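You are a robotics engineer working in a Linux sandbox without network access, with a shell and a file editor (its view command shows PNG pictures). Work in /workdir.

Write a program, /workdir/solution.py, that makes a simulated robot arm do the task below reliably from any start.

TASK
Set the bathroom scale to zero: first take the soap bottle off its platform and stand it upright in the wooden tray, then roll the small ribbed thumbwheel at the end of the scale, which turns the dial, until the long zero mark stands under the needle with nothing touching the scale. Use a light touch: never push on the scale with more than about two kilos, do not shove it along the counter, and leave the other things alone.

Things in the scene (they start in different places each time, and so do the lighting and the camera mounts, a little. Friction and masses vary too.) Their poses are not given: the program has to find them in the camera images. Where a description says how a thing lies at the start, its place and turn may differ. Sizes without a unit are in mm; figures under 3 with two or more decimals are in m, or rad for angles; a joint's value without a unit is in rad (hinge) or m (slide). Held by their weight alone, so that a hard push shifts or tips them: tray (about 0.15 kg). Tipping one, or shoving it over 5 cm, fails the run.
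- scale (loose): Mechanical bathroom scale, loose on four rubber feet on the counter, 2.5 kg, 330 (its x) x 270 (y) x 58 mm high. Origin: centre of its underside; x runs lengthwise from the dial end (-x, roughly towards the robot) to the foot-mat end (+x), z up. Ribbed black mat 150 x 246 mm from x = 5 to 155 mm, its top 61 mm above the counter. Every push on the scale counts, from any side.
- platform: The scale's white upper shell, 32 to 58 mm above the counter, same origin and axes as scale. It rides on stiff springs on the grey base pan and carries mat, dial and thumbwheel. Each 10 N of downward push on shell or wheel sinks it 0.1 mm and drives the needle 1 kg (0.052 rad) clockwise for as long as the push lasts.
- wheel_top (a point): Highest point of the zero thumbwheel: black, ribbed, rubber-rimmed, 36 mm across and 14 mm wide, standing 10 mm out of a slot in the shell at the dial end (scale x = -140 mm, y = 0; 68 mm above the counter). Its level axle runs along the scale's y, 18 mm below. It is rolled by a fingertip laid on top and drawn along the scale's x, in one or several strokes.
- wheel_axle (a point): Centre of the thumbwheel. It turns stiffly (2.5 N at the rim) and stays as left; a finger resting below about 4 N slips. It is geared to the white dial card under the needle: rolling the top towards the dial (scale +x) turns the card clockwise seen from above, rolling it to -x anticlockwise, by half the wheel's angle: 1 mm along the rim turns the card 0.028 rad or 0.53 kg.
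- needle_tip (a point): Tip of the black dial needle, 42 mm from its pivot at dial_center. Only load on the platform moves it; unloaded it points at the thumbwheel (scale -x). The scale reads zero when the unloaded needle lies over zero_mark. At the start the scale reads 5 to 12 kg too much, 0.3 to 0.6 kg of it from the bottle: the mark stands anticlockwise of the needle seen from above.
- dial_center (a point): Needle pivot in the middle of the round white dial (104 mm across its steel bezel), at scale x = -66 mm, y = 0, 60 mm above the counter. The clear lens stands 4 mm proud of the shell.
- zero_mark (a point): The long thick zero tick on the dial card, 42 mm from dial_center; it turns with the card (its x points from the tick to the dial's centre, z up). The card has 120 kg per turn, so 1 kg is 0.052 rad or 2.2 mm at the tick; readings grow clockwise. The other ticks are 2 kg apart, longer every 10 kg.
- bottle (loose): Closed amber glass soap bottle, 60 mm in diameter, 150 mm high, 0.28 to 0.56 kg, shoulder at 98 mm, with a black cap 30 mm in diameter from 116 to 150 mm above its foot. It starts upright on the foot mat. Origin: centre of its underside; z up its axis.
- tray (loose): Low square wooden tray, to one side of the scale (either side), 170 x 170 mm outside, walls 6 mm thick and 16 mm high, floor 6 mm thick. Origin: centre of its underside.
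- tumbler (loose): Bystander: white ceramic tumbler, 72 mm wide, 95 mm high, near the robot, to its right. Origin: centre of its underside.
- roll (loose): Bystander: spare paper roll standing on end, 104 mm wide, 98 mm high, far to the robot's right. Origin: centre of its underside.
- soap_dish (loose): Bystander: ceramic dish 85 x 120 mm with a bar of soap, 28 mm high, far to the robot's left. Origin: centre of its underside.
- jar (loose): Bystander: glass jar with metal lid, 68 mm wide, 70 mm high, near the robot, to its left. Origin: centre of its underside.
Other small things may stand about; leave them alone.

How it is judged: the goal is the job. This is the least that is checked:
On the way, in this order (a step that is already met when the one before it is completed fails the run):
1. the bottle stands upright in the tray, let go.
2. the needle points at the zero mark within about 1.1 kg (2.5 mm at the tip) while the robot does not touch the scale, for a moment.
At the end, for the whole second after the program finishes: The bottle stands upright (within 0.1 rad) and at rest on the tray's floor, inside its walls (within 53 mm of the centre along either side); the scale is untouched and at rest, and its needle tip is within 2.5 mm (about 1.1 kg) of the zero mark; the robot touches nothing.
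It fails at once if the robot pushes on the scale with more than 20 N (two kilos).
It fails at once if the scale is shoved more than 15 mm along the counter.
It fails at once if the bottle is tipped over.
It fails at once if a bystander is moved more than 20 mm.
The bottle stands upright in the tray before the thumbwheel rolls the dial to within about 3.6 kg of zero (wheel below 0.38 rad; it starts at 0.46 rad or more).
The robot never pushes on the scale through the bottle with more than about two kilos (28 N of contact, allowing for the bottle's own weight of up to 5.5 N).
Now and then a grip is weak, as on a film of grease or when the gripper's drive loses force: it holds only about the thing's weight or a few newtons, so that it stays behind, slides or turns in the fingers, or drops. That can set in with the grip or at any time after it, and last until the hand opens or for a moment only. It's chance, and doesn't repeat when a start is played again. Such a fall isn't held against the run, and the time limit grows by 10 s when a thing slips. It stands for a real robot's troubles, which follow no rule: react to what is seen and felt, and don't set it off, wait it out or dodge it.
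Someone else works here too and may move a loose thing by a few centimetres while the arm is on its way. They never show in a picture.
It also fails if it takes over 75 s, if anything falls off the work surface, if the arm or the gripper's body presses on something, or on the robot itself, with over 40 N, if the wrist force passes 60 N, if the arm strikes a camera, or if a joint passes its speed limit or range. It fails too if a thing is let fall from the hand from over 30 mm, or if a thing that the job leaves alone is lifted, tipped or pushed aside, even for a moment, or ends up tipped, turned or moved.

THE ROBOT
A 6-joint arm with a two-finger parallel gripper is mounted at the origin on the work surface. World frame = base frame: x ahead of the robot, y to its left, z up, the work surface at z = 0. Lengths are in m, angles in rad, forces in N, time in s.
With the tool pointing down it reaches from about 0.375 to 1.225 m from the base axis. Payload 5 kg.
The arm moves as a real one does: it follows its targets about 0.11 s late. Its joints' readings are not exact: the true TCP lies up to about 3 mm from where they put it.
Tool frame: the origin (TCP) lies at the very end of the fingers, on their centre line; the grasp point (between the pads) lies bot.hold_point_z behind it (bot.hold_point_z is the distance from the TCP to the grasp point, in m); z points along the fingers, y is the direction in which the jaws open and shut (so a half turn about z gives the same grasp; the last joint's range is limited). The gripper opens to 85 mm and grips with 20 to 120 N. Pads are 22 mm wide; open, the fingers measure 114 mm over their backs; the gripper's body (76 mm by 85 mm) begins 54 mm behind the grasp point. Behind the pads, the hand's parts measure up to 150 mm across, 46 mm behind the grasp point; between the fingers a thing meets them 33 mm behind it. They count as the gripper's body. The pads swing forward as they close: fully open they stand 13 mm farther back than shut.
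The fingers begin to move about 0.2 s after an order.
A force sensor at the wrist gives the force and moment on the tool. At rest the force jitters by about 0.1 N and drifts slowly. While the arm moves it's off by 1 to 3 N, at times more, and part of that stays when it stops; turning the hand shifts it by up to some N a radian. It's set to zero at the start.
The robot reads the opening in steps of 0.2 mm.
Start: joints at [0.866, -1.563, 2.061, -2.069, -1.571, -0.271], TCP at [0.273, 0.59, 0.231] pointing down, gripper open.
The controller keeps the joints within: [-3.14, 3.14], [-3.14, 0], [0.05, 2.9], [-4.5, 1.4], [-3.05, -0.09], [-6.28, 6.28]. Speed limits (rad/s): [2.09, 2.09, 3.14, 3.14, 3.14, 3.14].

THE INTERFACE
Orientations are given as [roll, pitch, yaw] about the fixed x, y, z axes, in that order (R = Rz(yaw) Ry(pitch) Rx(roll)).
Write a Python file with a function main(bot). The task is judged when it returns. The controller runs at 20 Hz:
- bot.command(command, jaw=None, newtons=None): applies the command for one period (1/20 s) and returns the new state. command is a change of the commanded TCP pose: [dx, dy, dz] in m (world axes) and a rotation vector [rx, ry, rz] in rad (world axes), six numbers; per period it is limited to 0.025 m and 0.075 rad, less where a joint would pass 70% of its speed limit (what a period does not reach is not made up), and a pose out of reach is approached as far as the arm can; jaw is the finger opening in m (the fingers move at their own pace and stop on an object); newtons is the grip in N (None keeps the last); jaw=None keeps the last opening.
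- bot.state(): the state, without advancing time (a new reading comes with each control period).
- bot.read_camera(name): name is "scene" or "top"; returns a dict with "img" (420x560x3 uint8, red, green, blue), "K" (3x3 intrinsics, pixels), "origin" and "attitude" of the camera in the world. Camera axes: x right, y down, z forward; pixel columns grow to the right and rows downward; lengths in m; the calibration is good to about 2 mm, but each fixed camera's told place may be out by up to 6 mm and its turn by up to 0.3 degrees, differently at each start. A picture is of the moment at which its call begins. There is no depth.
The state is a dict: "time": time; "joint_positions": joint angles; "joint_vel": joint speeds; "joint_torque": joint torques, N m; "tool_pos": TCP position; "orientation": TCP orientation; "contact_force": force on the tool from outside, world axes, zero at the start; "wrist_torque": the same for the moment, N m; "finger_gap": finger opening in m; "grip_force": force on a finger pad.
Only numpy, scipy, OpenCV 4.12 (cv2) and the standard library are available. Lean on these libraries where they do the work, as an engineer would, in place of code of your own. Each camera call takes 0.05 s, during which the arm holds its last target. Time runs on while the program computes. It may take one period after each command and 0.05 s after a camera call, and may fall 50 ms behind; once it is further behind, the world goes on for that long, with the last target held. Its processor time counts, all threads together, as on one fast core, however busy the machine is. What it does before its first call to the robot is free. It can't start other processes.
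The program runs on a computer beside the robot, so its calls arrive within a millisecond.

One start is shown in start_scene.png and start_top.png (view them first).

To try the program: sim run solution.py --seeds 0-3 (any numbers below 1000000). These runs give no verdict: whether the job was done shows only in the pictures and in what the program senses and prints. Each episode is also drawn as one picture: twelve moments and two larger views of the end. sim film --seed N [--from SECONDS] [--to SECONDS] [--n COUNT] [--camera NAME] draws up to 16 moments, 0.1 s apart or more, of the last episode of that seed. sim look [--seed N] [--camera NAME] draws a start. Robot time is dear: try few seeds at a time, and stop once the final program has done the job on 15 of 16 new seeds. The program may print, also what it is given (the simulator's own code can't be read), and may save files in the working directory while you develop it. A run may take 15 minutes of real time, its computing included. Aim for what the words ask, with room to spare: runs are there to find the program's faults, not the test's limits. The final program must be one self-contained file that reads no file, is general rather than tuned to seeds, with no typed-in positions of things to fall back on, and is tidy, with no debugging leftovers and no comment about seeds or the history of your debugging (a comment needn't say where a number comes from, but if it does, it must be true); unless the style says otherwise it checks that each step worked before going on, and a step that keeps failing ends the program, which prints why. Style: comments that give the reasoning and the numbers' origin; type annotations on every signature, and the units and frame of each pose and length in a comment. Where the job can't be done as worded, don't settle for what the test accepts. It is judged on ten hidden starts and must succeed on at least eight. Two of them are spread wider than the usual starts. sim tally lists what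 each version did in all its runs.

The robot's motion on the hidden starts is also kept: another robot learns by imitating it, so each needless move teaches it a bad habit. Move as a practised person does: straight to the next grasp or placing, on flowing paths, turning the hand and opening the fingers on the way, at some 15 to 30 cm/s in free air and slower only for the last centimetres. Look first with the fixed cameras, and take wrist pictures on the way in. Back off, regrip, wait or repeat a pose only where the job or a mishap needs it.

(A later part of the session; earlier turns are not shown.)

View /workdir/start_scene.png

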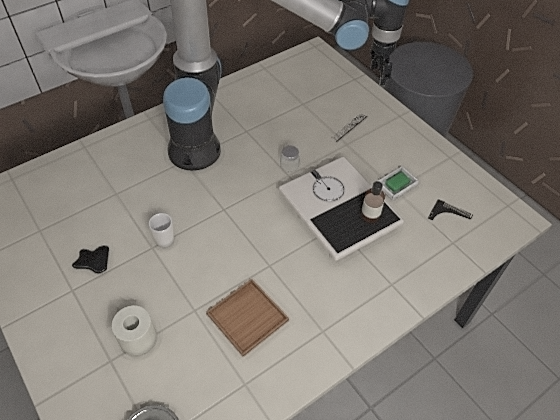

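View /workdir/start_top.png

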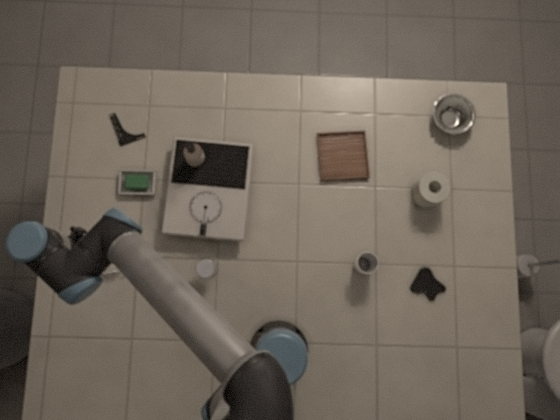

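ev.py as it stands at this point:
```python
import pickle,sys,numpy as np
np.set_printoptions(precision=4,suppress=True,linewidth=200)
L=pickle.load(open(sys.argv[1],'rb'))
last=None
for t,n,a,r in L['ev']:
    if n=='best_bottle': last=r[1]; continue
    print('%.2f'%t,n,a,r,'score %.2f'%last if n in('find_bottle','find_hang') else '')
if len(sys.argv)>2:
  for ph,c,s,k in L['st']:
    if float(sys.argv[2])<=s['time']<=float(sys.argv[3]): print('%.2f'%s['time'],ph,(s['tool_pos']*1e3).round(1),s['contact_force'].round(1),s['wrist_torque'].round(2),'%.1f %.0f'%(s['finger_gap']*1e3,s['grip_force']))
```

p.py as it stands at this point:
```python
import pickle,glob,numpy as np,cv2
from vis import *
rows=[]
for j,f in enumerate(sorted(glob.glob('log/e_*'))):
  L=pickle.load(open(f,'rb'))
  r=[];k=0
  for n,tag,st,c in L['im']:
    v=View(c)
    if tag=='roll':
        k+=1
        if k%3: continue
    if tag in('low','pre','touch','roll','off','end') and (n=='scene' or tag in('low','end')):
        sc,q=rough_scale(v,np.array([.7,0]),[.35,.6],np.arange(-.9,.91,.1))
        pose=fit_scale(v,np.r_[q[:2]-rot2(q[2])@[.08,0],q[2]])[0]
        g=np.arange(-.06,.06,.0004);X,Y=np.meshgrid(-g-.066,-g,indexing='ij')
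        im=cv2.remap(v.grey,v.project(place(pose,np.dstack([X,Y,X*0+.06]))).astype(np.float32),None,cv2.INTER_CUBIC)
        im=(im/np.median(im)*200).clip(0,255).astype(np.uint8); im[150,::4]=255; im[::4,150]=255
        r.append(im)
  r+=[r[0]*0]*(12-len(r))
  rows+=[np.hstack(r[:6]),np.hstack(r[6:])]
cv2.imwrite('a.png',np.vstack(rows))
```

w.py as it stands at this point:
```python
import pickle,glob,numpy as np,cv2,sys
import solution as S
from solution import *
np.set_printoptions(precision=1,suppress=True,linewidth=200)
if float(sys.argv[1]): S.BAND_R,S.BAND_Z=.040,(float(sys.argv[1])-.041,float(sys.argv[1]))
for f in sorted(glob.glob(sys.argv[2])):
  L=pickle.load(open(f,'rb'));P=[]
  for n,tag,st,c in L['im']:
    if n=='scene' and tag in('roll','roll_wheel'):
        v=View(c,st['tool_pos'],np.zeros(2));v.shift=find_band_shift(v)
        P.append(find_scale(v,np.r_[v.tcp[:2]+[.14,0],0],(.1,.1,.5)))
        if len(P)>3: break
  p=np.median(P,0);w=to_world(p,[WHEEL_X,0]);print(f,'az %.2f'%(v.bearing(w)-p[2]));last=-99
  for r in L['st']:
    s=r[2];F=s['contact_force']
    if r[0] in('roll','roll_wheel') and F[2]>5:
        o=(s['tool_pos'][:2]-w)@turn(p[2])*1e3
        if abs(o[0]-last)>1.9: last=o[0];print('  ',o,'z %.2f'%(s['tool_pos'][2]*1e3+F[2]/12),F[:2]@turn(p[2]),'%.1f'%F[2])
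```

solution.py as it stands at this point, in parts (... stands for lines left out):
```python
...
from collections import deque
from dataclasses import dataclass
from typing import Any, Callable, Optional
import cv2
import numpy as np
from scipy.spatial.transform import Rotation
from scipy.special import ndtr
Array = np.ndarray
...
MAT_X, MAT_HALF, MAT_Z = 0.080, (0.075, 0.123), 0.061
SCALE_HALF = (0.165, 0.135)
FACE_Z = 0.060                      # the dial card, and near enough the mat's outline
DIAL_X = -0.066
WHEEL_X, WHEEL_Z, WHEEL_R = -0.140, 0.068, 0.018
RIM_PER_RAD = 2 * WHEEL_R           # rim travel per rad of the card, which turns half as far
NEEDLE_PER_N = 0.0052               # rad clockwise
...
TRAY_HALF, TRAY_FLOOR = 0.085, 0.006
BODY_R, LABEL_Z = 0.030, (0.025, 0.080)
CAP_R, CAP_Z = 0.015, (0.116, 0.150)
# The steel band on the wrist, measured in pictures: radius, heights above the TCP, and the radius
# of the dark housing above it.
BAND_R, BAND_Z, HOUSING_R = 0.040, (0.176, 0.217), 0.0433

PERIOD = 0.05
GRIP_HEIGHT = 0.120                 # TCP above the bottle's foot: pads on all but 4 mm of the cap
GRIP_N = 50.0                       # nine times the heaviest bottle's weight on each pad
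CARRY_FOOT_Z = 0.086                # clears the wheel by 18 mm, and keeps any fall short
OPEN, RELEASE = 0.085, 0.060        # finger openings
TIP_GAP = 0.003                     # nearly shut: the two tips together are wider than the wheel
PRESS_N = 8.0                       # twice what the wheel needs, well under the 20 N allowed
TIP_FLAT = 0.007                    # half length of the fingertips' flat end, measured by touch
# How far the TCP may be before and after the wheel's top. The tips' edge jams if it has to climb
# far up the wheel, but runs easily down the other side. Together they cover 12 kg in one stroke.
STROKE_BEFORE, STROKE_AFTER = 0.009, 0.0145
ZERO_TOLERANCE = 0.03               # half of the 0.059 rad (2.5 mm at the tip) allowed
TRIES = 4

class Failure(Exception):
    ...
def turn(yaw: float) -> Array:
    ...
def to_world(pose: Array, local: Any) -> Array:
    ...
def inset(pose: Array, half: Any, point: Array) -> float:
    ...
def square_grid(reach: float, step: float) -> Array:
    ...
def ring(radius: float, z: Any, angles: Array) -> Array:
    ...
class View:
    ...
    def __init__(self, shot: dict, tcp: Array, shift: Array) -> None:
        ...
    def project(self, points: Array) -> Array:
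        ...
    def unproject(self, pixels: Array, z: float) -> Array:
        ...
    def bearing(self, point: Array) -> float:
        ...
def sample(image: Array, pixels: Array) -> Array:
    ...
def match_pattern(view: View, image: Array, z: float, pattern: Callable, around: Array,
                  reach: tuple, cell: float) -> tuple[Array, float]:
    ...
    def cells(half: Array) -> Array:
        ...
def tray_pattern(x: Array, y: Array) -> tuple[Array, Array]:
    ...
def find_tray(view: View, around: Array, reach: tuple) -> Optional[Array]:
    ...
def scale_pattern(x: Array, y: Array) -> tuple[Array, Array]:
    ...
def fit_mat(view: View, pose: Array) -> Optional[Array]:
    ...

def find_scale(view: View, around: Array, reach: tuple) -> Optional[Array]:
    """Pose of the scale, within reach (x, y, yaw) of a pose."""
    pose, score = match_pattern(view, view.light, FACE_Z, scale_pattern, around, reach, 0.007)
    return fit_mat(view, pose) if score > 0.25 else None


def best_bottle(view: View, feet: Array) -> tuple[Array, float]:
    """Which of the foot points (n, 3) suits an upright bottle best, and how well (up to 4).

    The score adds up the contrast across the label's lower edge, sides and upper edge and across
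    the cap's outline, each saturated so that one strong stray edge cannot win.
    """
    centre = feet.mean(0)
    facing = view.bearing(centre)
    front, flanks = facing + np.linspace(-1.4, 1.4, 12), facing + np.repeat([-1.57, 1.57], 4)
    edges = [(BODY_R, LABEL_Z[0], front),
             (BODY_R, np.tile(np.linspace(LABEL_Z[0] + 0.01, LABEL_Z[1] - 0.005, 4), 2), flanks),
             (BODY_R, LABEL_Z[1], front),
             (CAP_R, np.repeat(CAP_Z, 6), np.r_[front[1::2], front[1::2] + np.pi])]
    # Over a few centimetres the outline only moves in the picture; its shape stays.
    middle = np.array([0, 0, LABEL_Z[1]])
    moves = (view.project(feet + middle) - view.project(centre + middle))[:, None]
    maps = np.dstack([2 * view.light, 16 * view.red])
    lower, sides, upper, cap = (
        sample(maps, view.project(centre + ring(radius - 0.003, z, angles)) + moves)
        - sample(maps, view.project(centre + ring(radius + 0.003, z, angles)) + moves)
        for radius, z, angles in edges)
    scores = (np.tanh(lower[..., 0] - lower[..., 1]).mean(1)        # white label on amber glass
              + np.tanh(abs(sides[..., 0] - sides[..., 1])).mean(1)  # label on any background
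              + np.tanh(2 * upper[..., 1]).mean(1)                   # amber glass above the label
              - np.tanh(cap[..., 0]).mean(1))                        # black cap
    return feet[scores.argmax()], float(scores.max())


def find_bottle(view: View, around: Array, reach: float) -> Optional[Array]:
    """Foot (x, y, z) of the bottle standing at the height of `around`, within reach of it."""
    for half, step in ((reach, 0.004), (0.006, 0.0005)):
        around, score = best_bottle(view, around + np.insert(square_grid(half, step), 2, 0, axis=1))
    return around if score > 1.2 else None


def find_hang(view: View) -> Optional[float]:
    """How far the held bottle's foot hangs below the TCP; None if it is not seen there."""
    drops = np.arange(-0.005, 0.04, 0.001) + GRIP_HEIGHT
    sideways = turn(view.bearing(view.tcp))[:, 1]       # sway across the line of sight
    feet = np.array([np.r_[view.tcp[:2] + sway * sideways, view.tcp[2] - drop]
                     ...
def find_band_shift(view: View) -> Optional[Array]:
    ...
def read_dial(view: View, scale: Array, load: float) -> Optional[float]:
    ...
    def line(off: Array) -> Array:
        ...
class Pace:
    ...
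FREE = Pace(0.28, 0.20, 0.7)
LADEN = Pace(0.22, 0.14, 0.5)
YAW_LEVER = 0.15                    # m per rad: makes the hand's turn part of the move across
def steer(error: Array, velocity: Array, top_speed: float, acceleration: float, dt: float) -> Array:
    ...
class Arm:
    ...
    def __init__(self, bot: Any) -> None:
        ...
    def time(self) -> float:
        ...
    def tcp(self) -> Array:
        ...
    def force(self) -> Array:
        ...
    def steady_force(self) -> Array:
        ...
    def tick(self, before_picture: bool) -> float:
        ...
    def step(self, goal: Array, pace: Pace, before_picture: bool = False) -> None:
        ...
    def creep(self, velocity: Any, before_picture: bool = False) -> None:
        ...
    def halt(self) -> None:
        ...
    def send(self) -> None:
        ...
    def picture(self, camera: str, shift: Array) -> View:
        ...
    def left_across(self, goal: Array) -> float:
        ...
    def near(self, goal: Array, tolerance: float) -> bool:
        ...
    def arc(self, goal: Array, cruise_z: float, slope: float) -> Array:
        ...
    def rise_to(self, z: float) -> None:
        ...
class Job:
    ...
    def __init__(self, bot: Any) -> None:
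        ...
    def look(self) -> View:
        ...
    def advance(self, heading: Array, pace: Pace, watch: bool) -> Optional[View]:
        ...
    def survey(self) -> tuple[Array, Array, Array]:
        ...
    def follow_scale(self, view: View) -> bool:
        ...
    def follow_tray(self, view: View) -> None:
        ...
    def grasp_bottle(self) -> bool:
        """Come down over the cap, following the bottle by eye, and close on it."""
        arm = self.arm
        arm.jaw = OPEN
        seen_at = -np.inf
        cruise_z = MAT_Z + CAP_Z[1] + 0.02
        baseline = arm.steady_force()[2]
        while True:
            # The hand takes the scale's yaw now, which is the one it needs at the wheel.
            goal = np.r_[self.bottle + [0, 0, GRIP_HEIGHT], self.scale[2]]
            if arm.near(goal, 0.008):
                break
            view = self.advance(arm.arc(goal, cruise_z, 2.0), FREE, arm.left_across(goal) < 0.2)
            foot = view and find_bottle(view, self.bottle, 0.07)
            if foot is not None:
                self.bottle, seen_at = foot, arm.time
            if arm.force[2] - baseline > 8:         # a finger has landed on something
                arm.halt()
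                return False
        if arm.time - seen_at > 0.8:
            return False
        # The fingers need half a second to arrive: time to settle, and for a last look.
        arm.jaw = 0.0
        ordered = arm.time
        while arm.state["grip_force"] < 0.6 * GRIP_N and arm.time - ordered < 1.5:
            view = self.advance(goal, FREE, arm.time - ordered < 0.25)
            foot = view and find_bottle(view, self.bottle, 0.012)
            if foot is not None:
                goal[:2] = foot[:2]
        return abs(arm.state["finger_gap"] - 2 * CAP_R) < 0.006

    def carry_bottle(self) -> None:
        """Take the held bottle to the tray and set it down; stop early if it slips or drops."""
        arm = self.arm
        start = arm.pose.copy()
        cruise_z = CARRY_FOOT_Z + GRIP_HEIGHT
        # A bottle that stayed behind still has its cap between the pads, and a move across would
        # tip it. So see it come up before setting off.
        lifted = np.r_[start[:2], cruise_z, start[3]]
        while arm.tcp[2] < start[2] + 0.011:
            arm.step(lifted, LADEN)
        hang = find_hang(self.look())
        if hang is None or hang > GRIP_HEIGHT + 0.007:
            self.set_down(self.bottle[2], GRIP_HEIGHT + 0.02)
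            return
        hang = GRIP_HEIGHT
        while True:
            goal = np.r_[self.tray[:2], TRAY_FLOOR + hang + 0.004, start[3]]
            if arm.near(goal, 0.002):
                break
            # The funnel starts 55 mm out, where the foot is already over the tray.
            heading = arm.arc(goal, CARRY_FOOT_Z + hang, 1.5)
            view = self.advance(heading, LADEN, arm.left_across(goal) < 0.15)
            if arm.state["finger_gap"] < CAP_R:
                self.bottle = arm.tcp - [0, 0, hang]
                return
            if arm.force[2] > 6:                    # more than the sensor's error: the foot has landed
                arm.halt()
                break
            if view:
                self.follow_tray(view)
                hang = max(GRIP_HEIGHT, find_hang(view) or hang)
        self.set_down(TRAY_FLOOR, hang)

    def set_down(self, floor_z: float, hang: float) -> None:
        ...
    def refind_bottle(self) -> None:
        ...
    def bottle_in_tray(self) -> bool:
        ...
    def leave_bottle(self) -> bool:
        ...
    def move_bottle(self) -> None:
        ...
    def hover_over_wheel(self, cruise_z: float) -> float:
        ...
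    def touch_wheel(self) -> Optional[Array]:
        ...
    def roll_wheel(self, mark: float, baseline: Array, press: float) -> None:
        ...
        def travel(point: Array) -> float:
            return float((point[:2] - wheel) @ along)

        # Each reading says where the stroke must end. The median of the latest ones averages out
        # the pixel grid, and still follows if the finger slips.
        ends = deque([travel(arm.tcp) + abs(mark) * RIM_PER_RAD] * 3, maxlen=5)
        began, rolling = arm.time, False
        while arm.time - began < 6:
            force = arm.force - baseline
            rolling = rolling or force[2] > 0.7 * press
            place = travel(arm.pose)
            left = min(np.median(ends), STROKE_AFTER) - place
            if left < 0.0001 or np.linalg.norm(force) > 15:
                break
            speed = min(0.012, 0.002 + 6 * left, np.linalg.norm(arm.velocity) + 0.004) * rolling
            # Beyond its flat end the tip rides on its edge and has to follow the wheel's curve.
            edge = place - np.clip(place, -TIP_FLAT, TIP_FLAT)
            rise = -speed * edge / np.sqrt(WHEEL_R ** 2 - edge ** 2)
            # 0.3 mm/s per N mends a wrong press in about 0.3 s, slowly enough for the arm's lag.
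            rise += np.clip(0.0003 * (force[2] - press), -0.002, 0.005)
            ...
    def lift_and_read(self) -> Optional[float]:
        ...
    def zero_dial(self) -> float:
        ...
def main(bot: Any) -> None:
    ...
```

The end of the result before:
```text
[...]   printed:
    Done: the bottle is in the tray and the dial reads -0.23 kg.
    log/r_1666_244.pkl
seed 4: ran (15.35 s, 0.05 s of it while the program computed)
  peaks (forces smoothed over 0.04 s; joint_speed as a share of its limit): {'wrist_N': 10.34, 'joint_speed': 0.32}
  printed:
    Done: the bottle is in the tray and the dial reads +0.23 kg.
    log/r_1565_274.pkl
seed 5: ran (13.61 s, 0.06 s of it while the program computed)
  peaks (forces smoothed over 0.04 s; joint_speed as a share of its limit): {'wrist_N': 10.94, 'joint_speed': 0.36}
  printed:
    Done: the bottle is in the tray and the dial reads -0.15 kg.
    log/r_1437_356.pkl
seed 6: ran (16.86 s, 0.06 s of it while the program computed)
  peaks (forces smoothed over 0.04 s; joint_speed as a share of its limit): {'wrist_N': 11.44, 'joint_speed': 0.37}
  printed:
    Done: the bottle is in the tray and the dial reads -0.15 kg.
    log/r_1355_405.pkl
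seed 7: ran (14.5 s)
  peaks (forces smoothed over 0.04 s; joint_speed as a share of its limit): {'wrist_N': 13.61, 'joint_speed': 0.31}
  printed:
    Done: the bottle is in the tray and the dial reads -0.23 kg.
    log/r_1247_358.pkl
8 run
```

```bash
cd /workdir; python3 b2.py .217 'log/*'; cat > sm.py <<'E'
import pickle,sys,glob,numpy as np
np.set_printoptions(precision=1,suppress=True,linewidth=220)
for f in sorted(glob.glob(sys.argv[1])):
    L=pickle.load(open(f,'rb'));print(f);o={};last=0
    for t,n,a,r in L['ev']:
        if n=='best_bottle': last=r[1]
        elif n=='find_hang': o.setdefault('hang',[]).append('%s/%.1f'%(r and round(r*1e3),last))
        elif n=='find_bottle': o.setdefault('bottle',[]).append('%.1f'%last)
        elif n=='read_dial': o.setdefault('dial',[]).append(('' if a=='roll_wheel' else a[0])+str(r and round(r*1e3)))
        elif n.startswith('find'):
            if r is None: o.setdefault('none',[]).append(n+'@%.1f'%t)
        else: o.setdefault('t',[]).append('%s %.1f'%(n[:5],t))
    for k,v in o.items(): print('   ',k,*v)
    for ph in('grasp_bottle','set_down','roll_wheel'):
        F=np.array([np.r_[s['contact_force'],s['wrist_torque']] for p,_,s,_ in L['st'] if p==ph])
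        if len(F): print('   ',ph,F[-1] if ph[0]=='g' else (F[:,2].max().round(1) if ph[0]=='s' else F[::3,2]),end='')
    print()
E
python3 sm.py 'log/*'; ls pics
```

```text
log/r_1247_358.pkl [ 4.4 -0.2] 3.0| [1.5 0.1] 2.1| [ 1.2 -0. ] 2.3| [ 0.6 -1.7] 2.6| [1.3 1.2] 2.8| [0.2 1.4] 2.7| [0.3 0.8] 2.8|
log/r_1355_405.pkl [-0.1  1. ] 2.1| [ 2.8 -1.6] 1.9| [ 2.2 -2.5] 2.3| [ 1.8 -1.5] 2.2| [ 3.4 -1.2] 2.5| [2.8 0.4] 2.1| [ 2.1 -1.5] 2.0|
log/r_1377_279.pkl [-0.6 -1.3] 2.9| [ 1. -2.] 2.1| [ 2.2 -1.6] 2.5| [ 3.2 -0.2] 2.5| [ 1.  -0.5] 2.6| [-1.6 -0. ] 2.7| [-2.4 -1.6] 2.1|
log/r_1399_565.pkl [-2.2  0.5] 2.5| [-4.4 -1. ] 1.5| [-2.9 -0.7] 1.7| [-3.1 -0.9] 2.5| [-2.1 -0.8] 2.4| [-2.7 -1.7] 2.2| [-3.2 -1.9] 2.1|
log/r_1405_359.pkl [ 1.7 -0.9] 2.2| [-0.6  4.1] 0.9| [-1.9 -6.1] 1.2| [-10.3  16. ] 1.2| [1.6 2.8] 1.6| [-9.2 17.1] 1.3| [ 1.5 -2.4] 1.2|
log/r_1437_356.pkl [ 1.2 -2.6] 2.0| [ 2.1 -1.7] 1.7| [-0.3 -2.8] 0.9| [-1.3  0. ] 2.1| [-0.4  0.9] 2.4| [-0.  -1.3] 1.9| [-1.4  2. ] 1.6|
log/r_1565_274.pkl [ 0.1 -0.2] 2.5| [ 0.1 -0.5] 1.3| [ 1.6 -1.1] 1.8| [-0.2 -2.7] 1.9| [ 1.3 -1.7] 2.0| [ 1.4 -2.2] 2.1| [ 0.1 -0.5] 2.0|
log/r_1666_244.pkl [-1.8 -0.2] 2.8| [-4.6  4.6] 1.7| [-4.3  1.5] 2.3| [-4.1 -1.6] 2.2| [-4.4  1. ] 2.0| [-3.  -1.5] 2.0|
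(array([ 0.63, -0.24]), array([100.32])) 48
log/r_1247_358.pkl
    bottle 3.2 3.2 3.2 3.2 3.2 3.2 3.2 2.8
    t surve 0.1 grasp 3.5 set_d 6.7 carry 6.7 leave 7.0 hover 9.9 touch 10.8 roll_ 12.3 lift_ 13.2
    hang 126/3.0 123/2.1 122/2.4 123/2.7 122/2.7 122/2.7 119/2.7
    dial hNone h428 h428 h428 h428 h428 428 400 332 268 204 140 48 8 l-16 l-12 l-12
    grasp_bottle [-0.7 -0.8  5.  -0.2  0.3 -0. ]    set_down 14.8    roll_wheel [ 5.8 10.2  9.   8.   8.3  7.8  5.7  4.3]
log/r_1355_405.pkl
    bottle 2.8 2.9 2.8 2.8 2.8 2.8 2.4 2.4
    t surve 0.1 grasp 4.5 set_d 9.3 carry 9.3 leave 9.6 hover 12.5 touch 13.3 roll_ 14.7 lift_ 15.6
    hang 122/2.1 120/1.9 123/2.3 123/2.2 123/2.5 122/2.0 122/1.9
    dial h404 h396 h400 h400 h400 h392 396 368 304 236 172 96 32 l-8 l-8 l-4
    grasp_bottle [ 0.1 -1.   4.2 -0.2  0.   0. ]    set_down 10.5    roll_wheel [ 6.4 10.1  8.3  7.9  7.9  7.8  6.5  5.5]
log/r_1377_279.pkl
    bottle 3.6 3.5 3.5 3.5 3.5 3.6 3.6 2.8
    t surve 0.1 grasp 4.8 set_d 9.6 carry 9.6 leave 9.9 hover 12.5 touch 13.4 roll_ 14.6 lift_ 15.4
    hang 119/2.8 120/2.1 122/2.4 123/2.4 120/2.6 117/2.5 119/2.0
    dial h304 h300 h300 h304 h300 h300 292 268 204 136 56 20 l-12 l-12 l-20
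    grasp_bottle [ 1.3  3.2  6.7  1.3 -0.4 -0. ]    set_down 5.4    roll_wheel [7.4 9.5 8.8 8.3 8.2 8.1]
log/r_1399_565.pkl
    bottle 3.2 3.1 2.9 2.8 2.8 2.7 2.7 2.0
    t surve 0.1 grasp 3.0 set_d 7.2 carry 7.2 leave 7.5 hover 10.1 touch 10.8 roll_ 12.8 lift_ 13.7
    hang 117/2.4 120/1.5 118/1.7 119/2.5 118/2.5 118/2.1 118/2.1
    dial h556 h560 h556 h560 h556 h564 560 532 464 396 332 256 208 132 68 24 l-8 l-16 l-12
    grasp_bottle [-0.5 -1.1  5.  -0.5  0.   0. ]    set_down 7.7    roll_wheel [7.  9.3 8.5 8.4 8.3 8.7 8.1 7.3 5.8 5.5]
log/r_1405_359.pkl
    bottle 2.4 2.6 2.6 2.5 2.5 2.4 2.5 1.5
    t surve 0.1 grasp 4.2 set_d 8.0 carry 8.0 leave 8.3 hover 10.6 touch 11.3 roll_ 12.9 lift_ 13.8
    hang 123/2.2 None/0.8 125/1.2 122/1.2 121/1.5 121/1.1 123/1.3
    dial h468 h468 h468 h468 h468 h464 456 420 368 292 220 156 88 24 l12 l12 l12
    grasp_bottle [ 0.4 -1.1  4.1 -0.3 -0.  -0. ]    set_down 12.1    roll_wheel [ 6.9 10.4  8.9  8.   8.3  8.   7.5  5.3]
log/r_1437_356.pkl
    bottle 2.4 2.5 2.5 2.5 2.4 2.4 2.2 2.1
    t surve 0.1 grasp 3.2 set_d 6.7 carry 6.7 leave 7.0 hover 9.4 touch 10.3 roll_ 11.4 lift_ 12.2
    hang 122/2.0 124/1.6 None/0.9 120/2.0 120/2.5 119/1.8 118/1.6
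    dial h264 h264 h264 h260 h264 h264 260 228 164 116 28 l-4 l-12 l-8
    grasp_bottle [ 0.9  0.5  5.5  0.4 -0.1 -0. ]    set_down 9.0    roll_wheel [ 7.8 10.   9.   8.5  7.8  6.5]
log/r_1565_274.pkl
    bottle 2.8 2.8 2.9 2.8 2.9 2.9 3.0 2.4
    t surve 0.1 grasp 4.5 set_d 8.5 carry 8.5 leave 8.8 hover 11.1 touch 11.9 roll_ 13.2 lift_ 14.0
    hang 119/2.5 120/1.3 122/1.8 121/1.8 122/1.9 123/2.0 123/1.9
    dial h328 h328 h332 h328 h328 h328 324 288 224 156 96 20 l12 l12 l12
    grasp_bottle [ 0.8  2.2  5.4  0.7 -0.1 -0. ]    set_down 9.7    roll_wheel [7.3 9.7 9.  8.2 8.5 7.8 6.9]
log/r_1666_244.pkl
    bottle 3.1 3.1 3.1 3.1 3.1 2.8 3.0 2.3
    t surve 0.1 grasp 3.4 set_d 7.1 carry 7.1 leave 7.5 hover 9.8 touch 10.6 roll_ 12.3 lift_ 13.2
    hang 118/2.6 118/1.6 115/2.2 118/2.2 115/1.9 117/1.9
    dial h484 h484 h484 h484 h484 h488 480 452 388 312 256 188 112 56 l-12 l-12 l-12
    grasp_bottle [-0.4  3.1  5.4  1.3  0.3 -0. ]    set_down 7.0    roll_wheel [7.3 9.6 8.9 8.2 7.9 7.9 7.5 5.9 5.4]
film_11_0.png
film_11_1.png
film_11_2.png
film_11_3.png
film_15_1.png
film_15_2.png
film_15_3.png
film_15_4.png
film_23_0.png
film_23_1.png
film_23_2.png
film_23_3.png
film_23_4.png
film_23_5.png
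film_23_6.png
film_23_7.png
film_7_0.png
film_7_1.png
film_7_2.png
look_1.png
look_2.png
```

View /workdir/pics/film_23_2.png

```bash
cd /workdir; python3 ev.py log/r_1247_358.pkl 2.6 4.2 | grep -E 'grasp_bottle \[[0-9. -]*\] \[|carry_bottle \[[0-9. -]*\] \['; python3 ev.py log/r_1377_279.pkl 7 9.7 | grep -E 'find_tray|\] \[' ; cat > p.py <<'E'
import pickle,glob,numpy as np,cv2
from solution import *
r=[]
for f in ['log/r_1405_359.pkl','log/r_1437_356.pkl']:
  L=pickle.load(open(f,'rb'));q=[]
  for n,tag,st,c in L['im']:
    if tag in('carry_bottle','leave_bottle'):
        u,v=View(c,0,0).project(st['tool_pos']-[0,0,.04]).astype(int)
        q.append(cv2.resize(c['img'][v-30:v+30,u-24:u+24],None,fx=5,fy=5,interpolation=cv2.INTER_CUBIC))
  r.append(np.hstack(q[:8]))
cv2.imwrite('a.png',np.vstack(r)[...,::-1])
E
python3 p.py
```

View /workdir/a.png

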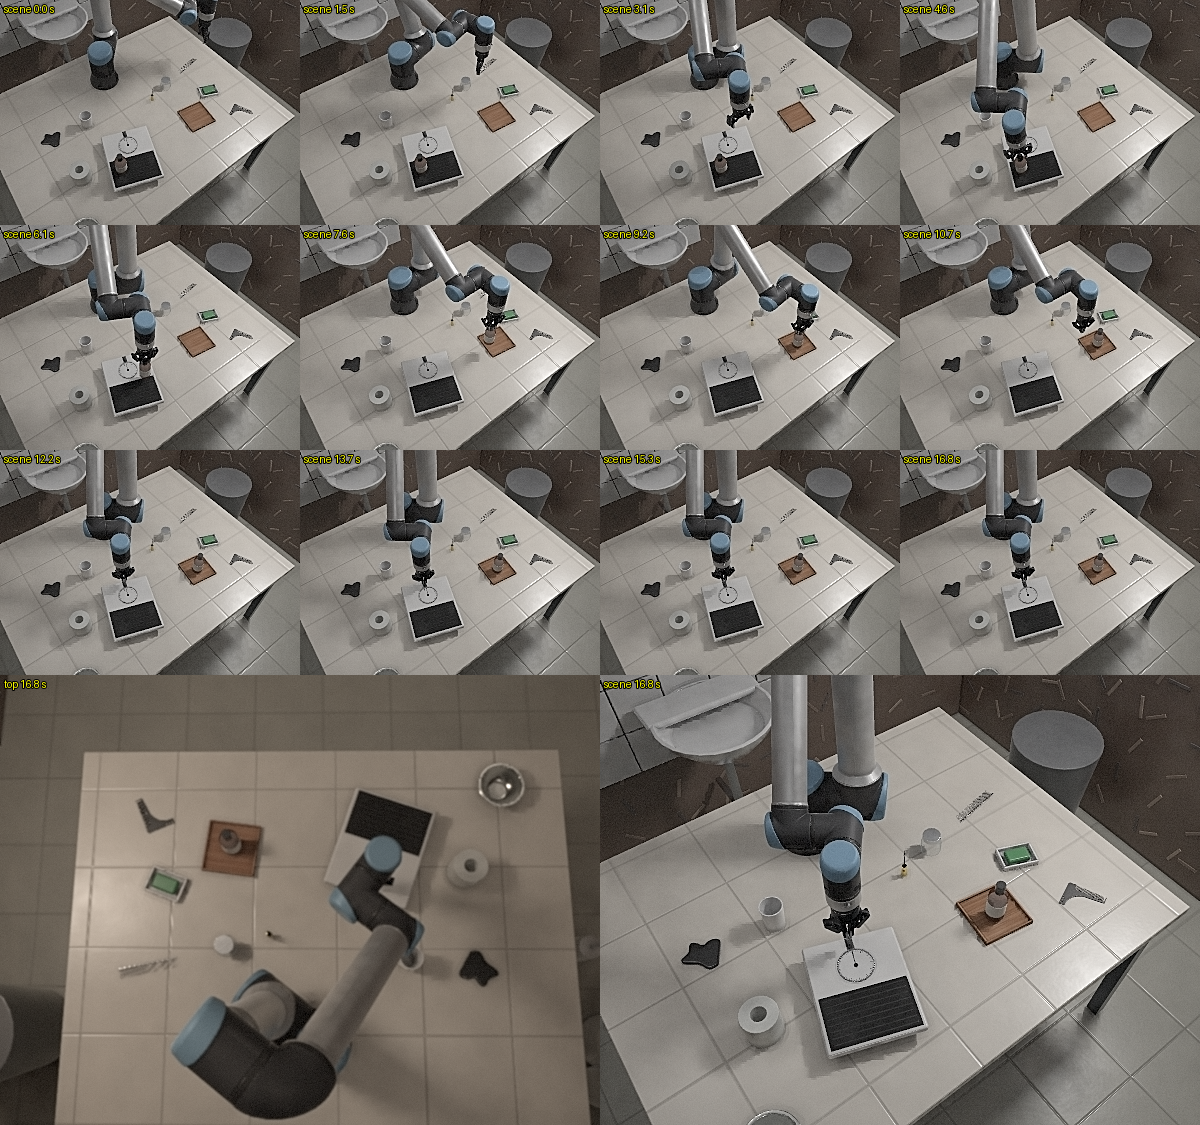

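```text
2.60 grasp_bottle [531.  115.  227.1] [-0.1 -0.9  1.6] [-0.03 -0.02  0.  ] 85.0 0
2.65 grasp_bottle [533.3 111.  222.8] [ 0.2 -0.9  1.1] [-0.08 -0.05 -0.01] 85.0 0
2.70 grasp_bottle [535.  107.8 217. ] [ 0.7 -0.3  1.9] [-0.03 -0.01  0.  ] 85.0 0
2.80 grasp_bottle [537.  103.5 204.1] [-0.6 -0.4 -0.6] [-0.02  0.06  0.01] 85.0 0
2.85 grasp_bottle [537.7 102.3 199.3] [ 0.6 -0.3 -0. ] [-0.04 -0.06 -0.02] 85.0 0
2.90 grasp_bottle [538.1 101.3 194.3] [-0.6 -0.5 -1.2] [-0.05 -0.01 -0.01] 85.0 0
2.95 grasp_bottle [538.3 100.8 190.1] [-0.1 -0.7 -0.2] [-0.03 -0.02 -0.01] 85.0 0
3.05 grasp_bottle [538.5 100.2 184.7] [-0.1 -0.2 -0.7] [-0.    0.03 -0.  ] 85.0 0
3.10 grasp_bottle [538.6 100.1 183.3] [-0.  -0.5 -0.7] [-0.01 -0.01 -0.  ] 85.0 0
3.15 grasp_bottle [538.6 100.1 182.3] [ 0.2 -0.4 -0.5] [ 0. -0.  0.] 79.4 0
3.20 grasp_bottle [538.6 100.1 181.6] [ 0.  -0.3 -0.2] [-0.01  0.01  0.01] 72.8 0
3.25 grasp_bottle [538.7 100.1 181.3] [-0.2 -0.5 -0.3] [ 0.01 -0.   -0.01] 65.8 0
3.30 grasp_bottle [538.7 100.1 181.2] [-0.  -0.2 -0. ] [-0.02 -0.01 -0.01] 58.5 0
3.35 grasp_bottle [538.7 100.1 181.1] [-0.  -0.2 -0.1] [0.   0.01 0.  ] 51.2 0
3.40 grasp_bottle [538.7 100.1 181. ] [-0.  -0.3  0.1] [-0.   -0.01  0.  ] 43.5 0
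3.45 grasp_bottle [538.7 100.1 181. ] [ 0.1 -0.3  0. ] [-0. -0.  0.] 35.6 0
3.50 grasp_bottle [538.8 100.  181. ] [-0.7 -0.8  5. ] [-0.2   0.31 -0.01] 28.7 50
3.55 carry_bottle [538.8 100.  181.2] [-1.1 -0.3  2.2] [-0.02  0.33 -0.  ] 28.7 49
3.60 carry_bottle [538.6 100.1 181.4] [-0.2 -0.1 -5.2] [-0.06 -0.03 -0.01] 28.7 50
3.65 carry_bottle [538.3 100.1 182.5] [-0.2 -0.1 -5.4] [0.01 0.04 0.01] 28.7 50
3.70 carry_bottle [538.3 100.1 185. ] [-0.1 -0.5 -4.7] [ 0.    0.02 -0.01] 28.5 49
3.75 carry_bottle [538.3 100.1 188.4] [-0.7 -0.4 -5.5] [-0.05  0.01  0.01] 28.4 50
3.80 carry_bottle [538.4 100.1 192.1] [-0.1 -0.2 -4.1] [-0.    0.02 -0.01] 28.4 50
3.90 carry_bottle [538.7 100.  197.8] [-0.5  0.7 -3.6] [ 0.18 -0.03  0.  ] 28.4 50
3.95 carry_bottle [538.9  98.9 199.7] [-1.   0.3 -4.2] [ 0.18  0.14 -0.02] 28.4 50
4.00 carry_bottle [539.8  96.7 201.7] [ 0.   0.5 -3.7] [0.12 0.03 0.01] 28.4 50
4.05 carry_bottle [541.2  93.6 203.3] [-0.1  1.2 -4.1] [ 0.17  0.07 -0.  ] 28.4 50
4.10 carry_bottle [542.9  89.4 204.3] [-0.8  0.5 -4. ] [ 0.17  0.06 -0.  ] 28.4 50
4.15 carry_bottle [545.1  84.  204.9] [-1.4 -0.1 -3.8] [0.17 0.09 0.01] 28.4 50
4.20 carry_bottle [547.7  77.6 205.2] [-0.7 -0.1 -3.9] [ 0.17  0.06 -0.02] 28.4 50
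0.05 find_tray survey [ 0.6    0.295 -0.1  ] 
7.31 find_tray carry_bottle [ 0.6   0.29 -0.1 ] 
7.56 find_tray carry_bottle [ 0.6   0.29 -0.1 ] 
7.81 find_tray carry_bottle [ 0.6   0.29 -0.1 ] 
8.06 find_tray carry_bottle [ 0.62  0.28 -0.1 ] 
8.31 find_tray carry_bottle [ 0.62  0.28 -0.1 ] 
8.56 find_tray carry_bottle [ 0.62  0.28 -0.1 ] 
7.01 carry_bottle [615.6  78.  205.7] [ 0.4 -0.3 -3.3] [-0.   -0.    0.01] 28.7 49
7.06 carry_bottle [614.8  88.9 205.7] [ 0.  -0.1 -3.4] [0.01 0.01 0.01] 28.7 49
7.11 carry_bottle [614.   99.9 205.7] [ 0.6  0.1 -2.5] [0.01 0.01 0.01] 28.7 49
7.16 carry_bottle [613.2 110.9 205.7] [ 0.6 -0.4 -2.6] [ 0.01 -0.01  0.  ] 28.7 49
7.21 carry_bottle [612.4 121.8 205.7] [ 0.3  0.  -3. ] [ 0.01  0.   -0.  ] 28.7 49
7.26 carry_bottle [611.6 132.8 205.7] [-0.1 -0.7 -2.8] [ 0.01 -0.02 -0.02] 28.7 49
7.31 carry_bottle [610.8 143.9 205.7] [-0.1 -2.2 -2.9] [-0.32  0.   -0.01] 28.7 49
7.41 carry_bottle [609.2 165.9 205.7] [-0.5 -2.2 -3.4] [-0.21  0.11 -0.01] 28.7 49
7.46 carry_bottle [608.5 175.6 205.7] [ 0.5 -1.6 -3.5] [-0.14 -0.09  0.01] 28.7 49
7.51 carry_bottle [607.7 187.  205.7] [ 0.8 -0.2 -3.9] [ 0.04  0.01 -0.01] 28.7 49
7.56 carry_bottle [606.9 198.5 205.7] [ 0.6 -2.  -2.9] [-0.3 -0.  -0. ] 28.7 49
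7.66 carry_bottle [605.2 220.6 205.8] [ 0.4 -1.2 -3.3] [-0.12  0.08 -0.01] 28.7 49
7.71 carry_bottle [604.5 229.7 206.1] [-0.1 -0.8 -4.1] [-0.04 -0.05 -0.  ] 28.7 49
7.76 carry_bottle [603.9 239.7 206.6] [-1.3  0.8 -3.3] [ 0.16  0.02 -0.  ] 28.7 49
7.81 carry_bottle [603.3 248.9 206.4] [-1.2 -1.  -1.6] [-0.05  0.06 -0.  ] 28.7 49
7.91 carry_bottle [602.1 264.1 202.4] [-1.5 -1.1 -2.3] [-0.09  0.18 -0.  ] 28.7 49
7.96 carry_bottle [601.9 269.7 199. ] [-0.3 -0.2 -1.4] [ 0.04 -0.1  -0.  ] 28.7 49
8.01 carry_bottle [601.5 275.3 193.7] [-0.2  0.7 -1.8] [0.13 0.01 0.01] 28.7 49
8.06 carry_bottle [601.1 280.1 187.3] [-0.7  0.1 -1.2] [ 0.01  0.06 -0.01] 28.7 49
8.16 carry_bottle [600.1 287.1 173.3] [-1.4 -0.4 -4.1] [0.01 0.24 0.01] 28.7 49
8.21 carry_bottle [600.7 289.2 168.3] [-0.9  0.4 -3.3] [0.11 0.05 0.01] 28.7 49
8.26 carry_bottle [602.  290.7 163.4] [-0.6  0.8 -4.4] [ 0.14  0.07 -0.  ] 28.7 49
8.31 carry_bottle [603.8 291.2 159.4] [-1.2  1.6 -4.3] [0.21 0.18 0.  ] 28.7 49
8.41 carry_bottle [609.  289.  154.3] [ 0.1  0.2 -3. ] [ 0.06 -0.   -0.  ] 28.7 49
8.46 carry_bottle [611.5 287.3 152. ] [ 0.9 -0.2 -2.6] [ 0.06 -0.01 -0.  ] 28.7 49
8.51 carry_bottle [614.  285.3 148.7] [ 0.3 -0.7 -3.2] [-0.05 -0.07 -0.02] 28.7 49
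8.56 carry_bottle [615.8 283.6 145.1] [ 0.2 -0.5 -3.4] [-0.03 -0.03 -0.  ] 28.7 49
8.66 carry_bottle [618.1 281.3 138.1] [ 0.1 -0.4 -4.1] [-0.05  0.04 -0.01] 28.7 49
8.71 carry_bottle [618.7 280.8 135.8] [ 0.4 -0.4 -3.9] [-0.02 -0.08  0.  ] 28.7 49
8.76 carry_bottle [619.2 280.4 133.7] [ 0.3 -0.2 -4.1] [-0.   -0.02  0.  ] 28.7 49
8.81 set_down [619.4 280.2 132.2] [ 0.2 -0.8 -3.5] [-0.02 -0.02  0.  ] 28.7 49
8.86 set_down [619.5 280.1 131.2] [-0.1 -0.3 -3.4] [ 0.02 -0.01 -0.01] 28.7 49
8.91 set_down [619.6 280.  130.5] [-0.  -0.1 -3.3] [0.01 0.   0.01] 28.7 49
8.96 set_down [619.6 280.  130. ] [-0.1 -0.1 -3.4] [ 0.01 -0.01  0.  ] 28.7 49
9.01 set_down [619.6 280.  129.5] [-0.2 -0.  -3.2] [ 0.   -0.01 -0.01] 28.7 49
9.06 set_down [619.6 280.  129. ] [-0.  -0.3 -3.1] [-0.01 -0.01 -0.  ] 28.7 49
9.11 set_down [619.6 280.  128.5] [-0.2 -0.1 -3.3] [ 0.   -0.01 -0.  ] 28.7 49
9.16 set_down [619.6 280.  128. ] [ 0.1 -0.4 -3.5] [ 0.01 -0.01 -0.  ] 28.7 49
9.21 set_down [619.7 280.  127.5] [ 0.1 -0.3 -3.5] [ 0.   -0.01 -0.01] 28.7 49
9.26 set_down [619.8 280.1 127.2] [-1.5 -0.   5. ] [-0.03  0.45  0.  ] 28.7 50
9.31 set_down [620.1 280.1 127. ] [-1.3 -0.4  5.4] [-0.1   0.39 -0.01] 28.7 51
9.36 set_down [620.  280.1 127. ] [-0.4 -0.1  0.9] [0.05 0.09 0.01] 28.7 50
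9.41 set_down [619.8 280.1 127.1] [-0.4  0.1 -1.2] [ 0.08 -0.02 -0.  ] 28.7 50
9.46 set_down [619.7 280.1 127.1] [-0.1  0.1 -1.3] [ 0.08 -0.02 -0.  ] 28.7 50
9.51 set_down [619.7 280.1 127.1] [-0.2 -0.4  0.2] [ 0.01  0.   -0.01] 34.6 0
9.56 set_down [619.8 280.1 127.2] [-0.2 -0.4  0.2] [-0. -0.  0.] 41.8 0
9.61 leave_bottle [619.8 280.1 127.2] [-0.1 -0.2 -0.2] [ 0.   -0.01 -0.01] 49.4 0
9.66 leave_bottle [619.7 280.1 127.8] [ 0.2 -0.4 -0.6] [ 0.    0.   -0.01] 56.7 0
```

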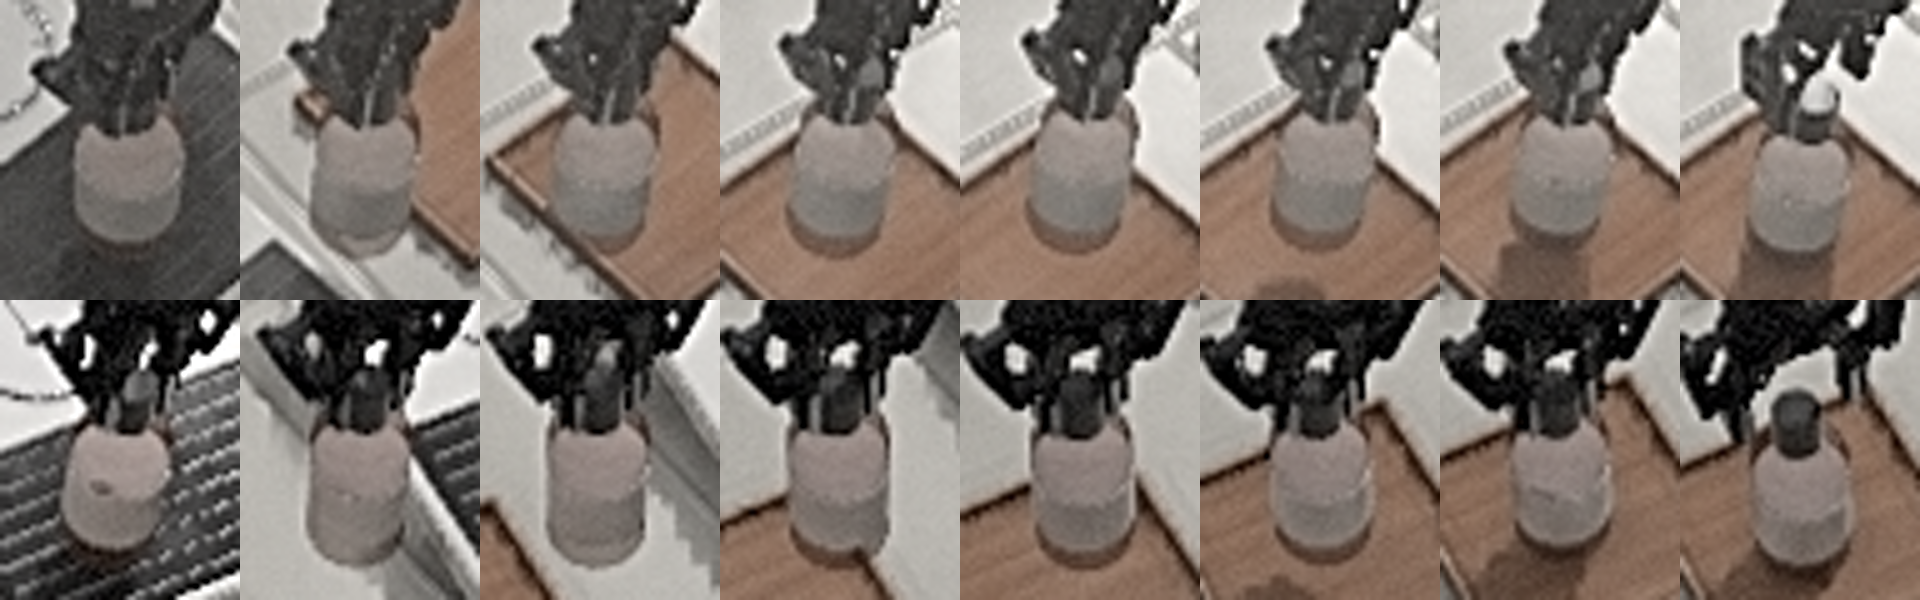

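```bash
cd /workdir; python3 w.py 0 'log/r_12*';python3 w.py 0 'log/r_1666*'; cat > bs.py <<'E'
import pickle,glob,numpy as np,cv2,sys
from solution import *
np.set_printoptions(precision=2,suppress=True,linewidth=200)
def feats(view,feet):
    centre=feet.mean(0);facing=view.bearing(centre)
    front,flanks=facing+np.linspace(-1.4,1.4,12),facing+np.repeat([-1.57,1.57],4)
    middle=np.array([0,0,.08]);moves=(view.project(feet+middle)-view.project(centre+middle))[:,None]
    def step(im,r,z,a,d): return sample(im,view.project(centre+ring(r-d,z,a))+moves)-sample(im,view.project(centre+ring(r+d,z,a))+moves)
    L=view.light;C=cv2.GaussianBlur(view.red,(0,0),.7);zs=np.tile(np.linspace(.035,.075,4),2)
    T=np.tanh
    lo=2*step(L,.03,.025,front,.003);loc=16*step(C,.03,.025,front,.005)
    sd=2*step(L,.03,zs,flanks,.003)-16*step(C,.03,zs,flanks,.005)
    up=step(C,.03,.08,front,.007)
    return np.c_[T(lo-loc).mean(1),T(abs(sd)).mean(1),T(40*up).mean(1),-T(3*step(L,.015,.116,front[1::2],.004)).mean(1),-T(2*step(L,.015,.15,front[1::2]+np.pi,.003)).mean(1),
      -T(abs(6*(step(L,.03,.055,front[1:-1],.004)))+abs(20*step(C,.03,.05,front[1:-1],.004))).mean(1)]
W={'a':[1,1,1,.5,.5,0],'b':[1,1,1,1,.5,0],'c':[1,1,1,1,.5,1],'d':[1,.5,1,1,.5,1],'e':[1,1,1,1,1,1.5]}
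R=[]
for f in sorted(glob.glob('log/*')):
  L=pickle.load(open(f,'rb'));b0=[r for t,n,a,r in L['ev'] if n=='find_bottle' and a=='grasp_bottle'][-1];b1=[r for t,n,a,r in L['ev'] if n=='find_bottle' and a=='leave_bottle'][-1]
  for k,(n,tag,st,c) in enumerate(L['im']):
    if n!='scene' or tag not in('grasp_bottle','carry_bottle','leave_bottle') : continue
    v=View(c,st['tool_pos'],np.zeros(2));v.shift=find_band_shift(v)
    b={'g':b0,'c':v.tcp-[0,0,.12],'l':b1}[tag[0]]
    g1=square_grid(.006,.001);g2=square_grid(.15,.004);g2=g2[np.linalg.norm(g2,axis=1)>.014]
    F1=feats(v,b+np.insert(g1,2,0,axis=1));F2=feats(v,b+np.insert(g2,2,0,axis=1))
    row=[[(F1@w).max(),(F2@w).max()] for w in W.values()]+[[best_bottle(v,b+np.insert(g,2,0,axis=1))[1] for g in(g1,g2)]]
    R.append(('gcl'.index(tag[0]),row))
for t in range(3):
    A=np.array([r for k,r in R if k==t]);print('gcl'[t],'true min',A[:,:,0].min(0),'p10',np.percentile(A[:,:,0],10,axis=0),'\n  false max',A[:,:,1].max(0),'min margin',(A[:,:,0]-A[:,:,1]).min(0))
E
python3 bs.py
```

```text
log/r_1247_358.pkl az -0.14
   [-5.8  0.2] z 68.15 [-1.8 -2. ] 5.8
   [-3.4  0.2] z 68.26 [-3.  -3.5] 8.9
   [-1.   0.2] z 68.25 [-2.8 -3.3] 8.3
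   [1.4 0.2] z 68.24 [-2.6 -3.4] 8.1
   [3.8 0.2] z 68.24 [-2.7 -3.2] 8.1
   [6.2 0.2] z 68.09 [-2.4 -2.2] 6.4
log/r_1666_244.pkl az -0.86
   [-7.  -0.1] z 68.15 [-3.4  0.6] 7.3
   [-4.5 -0.1] z 68.22 [-2.8  1.4] 8.6
   [-2.2 -0.1] z 68.22 [-2.9  1.4] 8.2
   [ 0.2 -0.1] z 68.18 [-3.   1.1] 7.5
   [ 2.6 -0.2] z 68.19 [-3.2  0.8] 7.6
   [ 5.  -0.2] z 68.19 [-3.3  0.9] 7.5
   [ 7.4 -0.2] z 68.05 [-2.3  0.6] 6.3
   [ 9.7 -0.2] z 67.70 [-2.1  0.2] 5.2
g true min [2.43 2.88 2.51 2.19 2.35 2.2 ] p10 [2.73 3.21 2.84 2.52 2.8  2.44] 
  false max [2.17 2.35 1.76 1.42 2.03 1.81] min margin [0.63 1.02 0.99 0.98 0.77 0.75]
c true min [1.16 1.51 1.23 0.95 0.99 0.84] p10 [1.53 1.93 1.55 1.23 1.31 1.27] 
  false max [2.18 2.47 1.73 1.49 1.78 1.75] min margin [-0.42 -0.1  -0.07 -0.14 -0.54 -0.66]
l true min [1.6  2.   1.63 1.32 1.6  1.5 ] p10 [1.92 2.27 1.86 1.58 1.8  1.88] 
  false max [2.01 2.23 1.8  1.48 1.86 1.81] min margin [0.01 0.29 0.26 0.13 0.21 0.16]
```

```bash
cd /workdir; cat > edl.py <<'E'
s=open('solution.py').read()
def rep(a,b):
    global s
    assert s.count(a)==1,a
    s=s.replace(a,b)
def between(a,b,new):
    global s
    i=s.index(a);j=s.index(b,i);s=s[:i]+new+s[j:]
def save(): open('solution.py','w').write(s)
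E
cat > ed.py <<'E'
from edl import *
between("def best_bottle","def find_bottle",'''def best_bottle(view: View, feet: Array) -> tuple[Array, float]:
    """Which of the foot points (n, 3) suits an upright bottle best, and its score.

    The score adds up the contrasts that the bottle shows on any background, each saturated so that
    one strong stray edge cannot win. In pictures the true bottle scored 1.2 to 3.5.
    """
    centre = feet.mean(0)
    facing = view.bearing(centre)
    front, flanks = facing + np.linspace(-1.4, 1.4, 12), facing + np.repeat([-1.57, 1.57], 4)
    flank_z = np.tile(np.linspace(LABEL_Z[0] + 0.01, LABEL_Z[1] - 0.005, 4), 2)
    # Over a few centimetres the outline only moves in the picture; its shape stays.
    middle = np.array([0, 0, LABEL_Z[1]])
    moves = (view.project(feet + middle) - view.project(centre + middle))[:, None]
    light, red = view.light, cv2.GaussianBlur(view.red, (0, 0), 0.7)

    def inward(image: Array, radius: float, z: Any, angles: Array, span: float) -> Array:
        inner, outer = (view.project(centre + ring(radius + d, z, angles)) for d in (-span, span))
        return sample(image, inner + moves) - sample(image, outer + moves)

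    def whiter(z: Any, angles: Array) -> Array:
        return (2 * inward(light, BODY_R, z, angles, 0.003)
                - 16 * inward(red, BODY_R, z, angles, 0.005))

    label = (BODY_R, np.mean(LABEL_Z), front[1:-1], 0.004)
    cues = [(1, whiter(LABEL_Z[0], front)),                             # label above amber glass
            (1, abs(whiter(flank_z, flanks))),                          # the label's sides
            (-1, 6 * abs(inward(light, *label)) + 20 * abs(inward(red, *label))),   # it is plain
            (1, 40 * inward(red, BODY_R, LABEL_Z[1], front, 0.007)),    # amber glass above it
            (-1, 3 * inward(light, CAP_R, CAP_Z[0], front[1::2], 0.004)),           # black cap
            (-0.5, 2 * inward(light, CAP_R, CAP_Z[1], front[1::2] + np.pi, 0.003))]
    scores = sum(weight * np.tanh(contrast).mean(1) for weight, contrast in cues)
    return feet[scores.argmax()], float(scores.max())


''')
rep("return around if score > 1.2 else None","return around if score > 1.2 else None")
rep("TIP_FLAT = 0.007 ","TIP_FLAT = 0.006 ")
rep("""# 0.3 mm/s per N mends a wrong press in about 0.3 s, slowly enough for the arm's lag.
            rise += np.clip(0.0003""","""# 0.35 mm/s per N mends a wrong press in about 0.25 s, slowly enough for the arm's lag.
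            rise += np.clip(0.00035""")
between("CARRY_FOOT_Z =","OPEN,","""# The bottle is carried 38 mm above the mat. Should it slide, its cap then leaves the pads before
# its foot lands, so the moving hand cannot drag it over.
CARRY_FOOT_Z = MAT_Z + 0.038
""")
between("        while arm.tcp[2] < start[2] + 0.011","        self.set_down(TRAY_FLOOR",'''        while arm.tcp[2] < start[2] + 0.016:
            arm.step(lifted, LADEN)
        hang = find_hang(self.look())
        if hang is None or hang > GRIP_HEIGHT + 0.01:
            self.set_down(self.bottle[2], GRIP_HEIGHT + 0.02)
            return
        hang, hangs = GRIP_HEIGHT, deque([hang], maxlen=3)
        while True:
            goal = np.r_[self.tray[:2], TRAY_FLOOR + hang + 0.003, start[3]]
            if arm.near(goal, 0.002):
                break
            # The funnel starts 55 mm out, where the foot is already over the tray.
            view = self.advance(arm.arc(goal, cruise_z, 1.8), LADEN, arm.left_across(goal) < 0.12)
            if arm.state["finger_gap"] < CAP_R:
                self.bottle = arm.tcp - [0, 0, hang]
                return
            if arm.force[2] > 4:                # more than the sensor's error: the foot has landed
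                arm.halt()
                break
            if view:
                self.follow_tray(view)
                hangs.append(find_hang(view) or hang)
                if np.median(hangs) > hang + 0.004:     # beyond the scatter: it has slid down
                    hang = float(np.median(hangs))
''')
rep("find_bottle(view, self.bottle, 0.012)","find_bottle(view, self.bottle, 0.024)")
save()
E
python3 ed.py; mv log/* old; cat solution.py devtail.py > dev.py; sim run dev.py --seeds 8-23 | grep -v drawn | sed 's/(forces smoothed.*limit)//' | grep -v printed:
```

```text
seed 8: ran (15.6 s, 0.05 s of it while the program computed)
  peaks : {'wrist_N': 11.34, 'joint_speed': 0.36}; upsets: ['tray was moved 16 mm at 6.8 s']
    Done: the bottle is in the tray and the dial reads +0.08 kg.
    log/r_1398_501.pkl
seed 9: ran (13.61 s, 0.11 s of it while the program computed)
  peaks : {'wrist_N': 10.55, 'joint_speed': 0.34}; upsets: ['tray was moved 22 mm at 5.1 s']
    Done: the bottle is in the tray and the dial reads -0.23 kg.
    log/r_1546_308.pkl
seed 10: ran (17.01 s, 0.06 s of it while the program computed)
  peaks : {'wrist_N': 9.59, 'joint_speed': 0.39}
    Done: the bottle is in the tray and the dial reads -0.23 kg.
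    log/r_1362_288.pkl
seed 11: ran (19.97 s, 0.12 s of it while the program computed)
  peaks : {'wrist_N': 10.58, 'joint_speed': 0.39}
    16.1 s: the dial is not at zero yet (mark at -0.031999999999999695 rad)
    Done: the bottle is in the tray and the dial reads -0.23 kg.
    log/r_1512_371.pkl
seed 12: ran (13.85 s, 0.1 s of it while the program computed)
  peaks : {'wrist_N': 10.08, 'joint_speed': 0.28}
    Done: the bottle is in the tray and the dial reads +0.38 kg.
    log/r_1482_496.pkl
seed 13: ran (14.23 s, 0.13 s of it while the program computed)
  peaks : {'wrist_N': 10.8, 'joint_speed': 0.28}; upsets: ['tray was moved 32 mm at 4.8 s']
    Done: the bottle is in the tray and the dial reads -0.38 kg.
    log/r_1639_464.pkl
seed 14: ran (13.85 s, 0.05 s of it while the program computed)
  peaks : {'wrist_N': 9.2, 'joint_speed': 0.25}
    Done: the bottle is in the tray and the dial reads +0.00 kg.
    log/r_1691_510.pkl
seed 15: ran (15.71 s, 0.11 s of it while the program computed)
  peaks : {'wrist_N': 9.7, 'joint_speed': 0.26}
    Done: the bottle is in the tray and the dial reads -0.23 kg.
    log/r_1695_242.pkl
seed 16: ran (14.3 s)
  peaks : {'wrist_N': 10.14, 'joint_speed': 0.25}; upsets: ['tray was moved 20 mm at 4.5 s']
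    Done: the bottle is in the tray and the dial reads -0.23 kg.
    log/r_1267_361.pkl
seed 17: ran (17.12 s, 0.12 s of it while the program computed)
  peaks : {'wrist_N': 10.95, 'joint_speed': 0.34}
    Done: the bottle is in the tray and the dial reads -0.23 kg.
    log/r_1441_646.pkl
seed 18: ran (15.91 s, 0.06 s of it while the program computed)
  peaks : {'wrist_N': 11.24, 'joint_speed': 0.35}; upsets: ['tray was moved 35 mm at 5.8 s']
    Done: the bottle is in the tray and the dial reads -0.15 kg.
    log/r_1707_417.pkl
seed 19: ran (15.0 s)
  peaks : {'wrist_N': 10.35, 'joint_speed': 0.35}
    Done: the bottle is in the tray and the dial reads -0.15 kg.
    log/r_1615_375.pkl
seed 20: ran (14.75 s, 0.05 s of it while the program computed)
  peaks : {'wrist_N': 10.59, 'joint_speed': 0.3}; upsets: ['tray was moved 26 mm at 5.3 s']
    Done: the bottle is in the tray and the dial reads -0.23 kg.
    log/r_1390_528.pkl
seed 21: ran (15.75 s)
  peaks : {'wrist_N': 9.64, 'joint_speed': 0.34}
    Done: the bottle is in the tray and the dial reads -0.23 kg.
    log/r_1661_489.pkl
seed 22: ran (14.15 s, 0.05 s of it while the program computed)
  peaks : {'wrist_N': 10.48, 'joint_speed': 0.27}
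    Done: the bottle is in the tray and the dial reads -0.15 kg.
    log/r_1349_268.pkl
seed 23: ran (17.15 s, 0.05 s of it while the program computed)
  peaks : {'wrist_N': 10.38, 'joint_speed': 0.36}; upsets: ['tray was moved 27 mm at 7.1 s']
    Done: the bottle is in the tray and the dial reads -0.38 kg.
    log/r_1468_195.pkl
16 run
```

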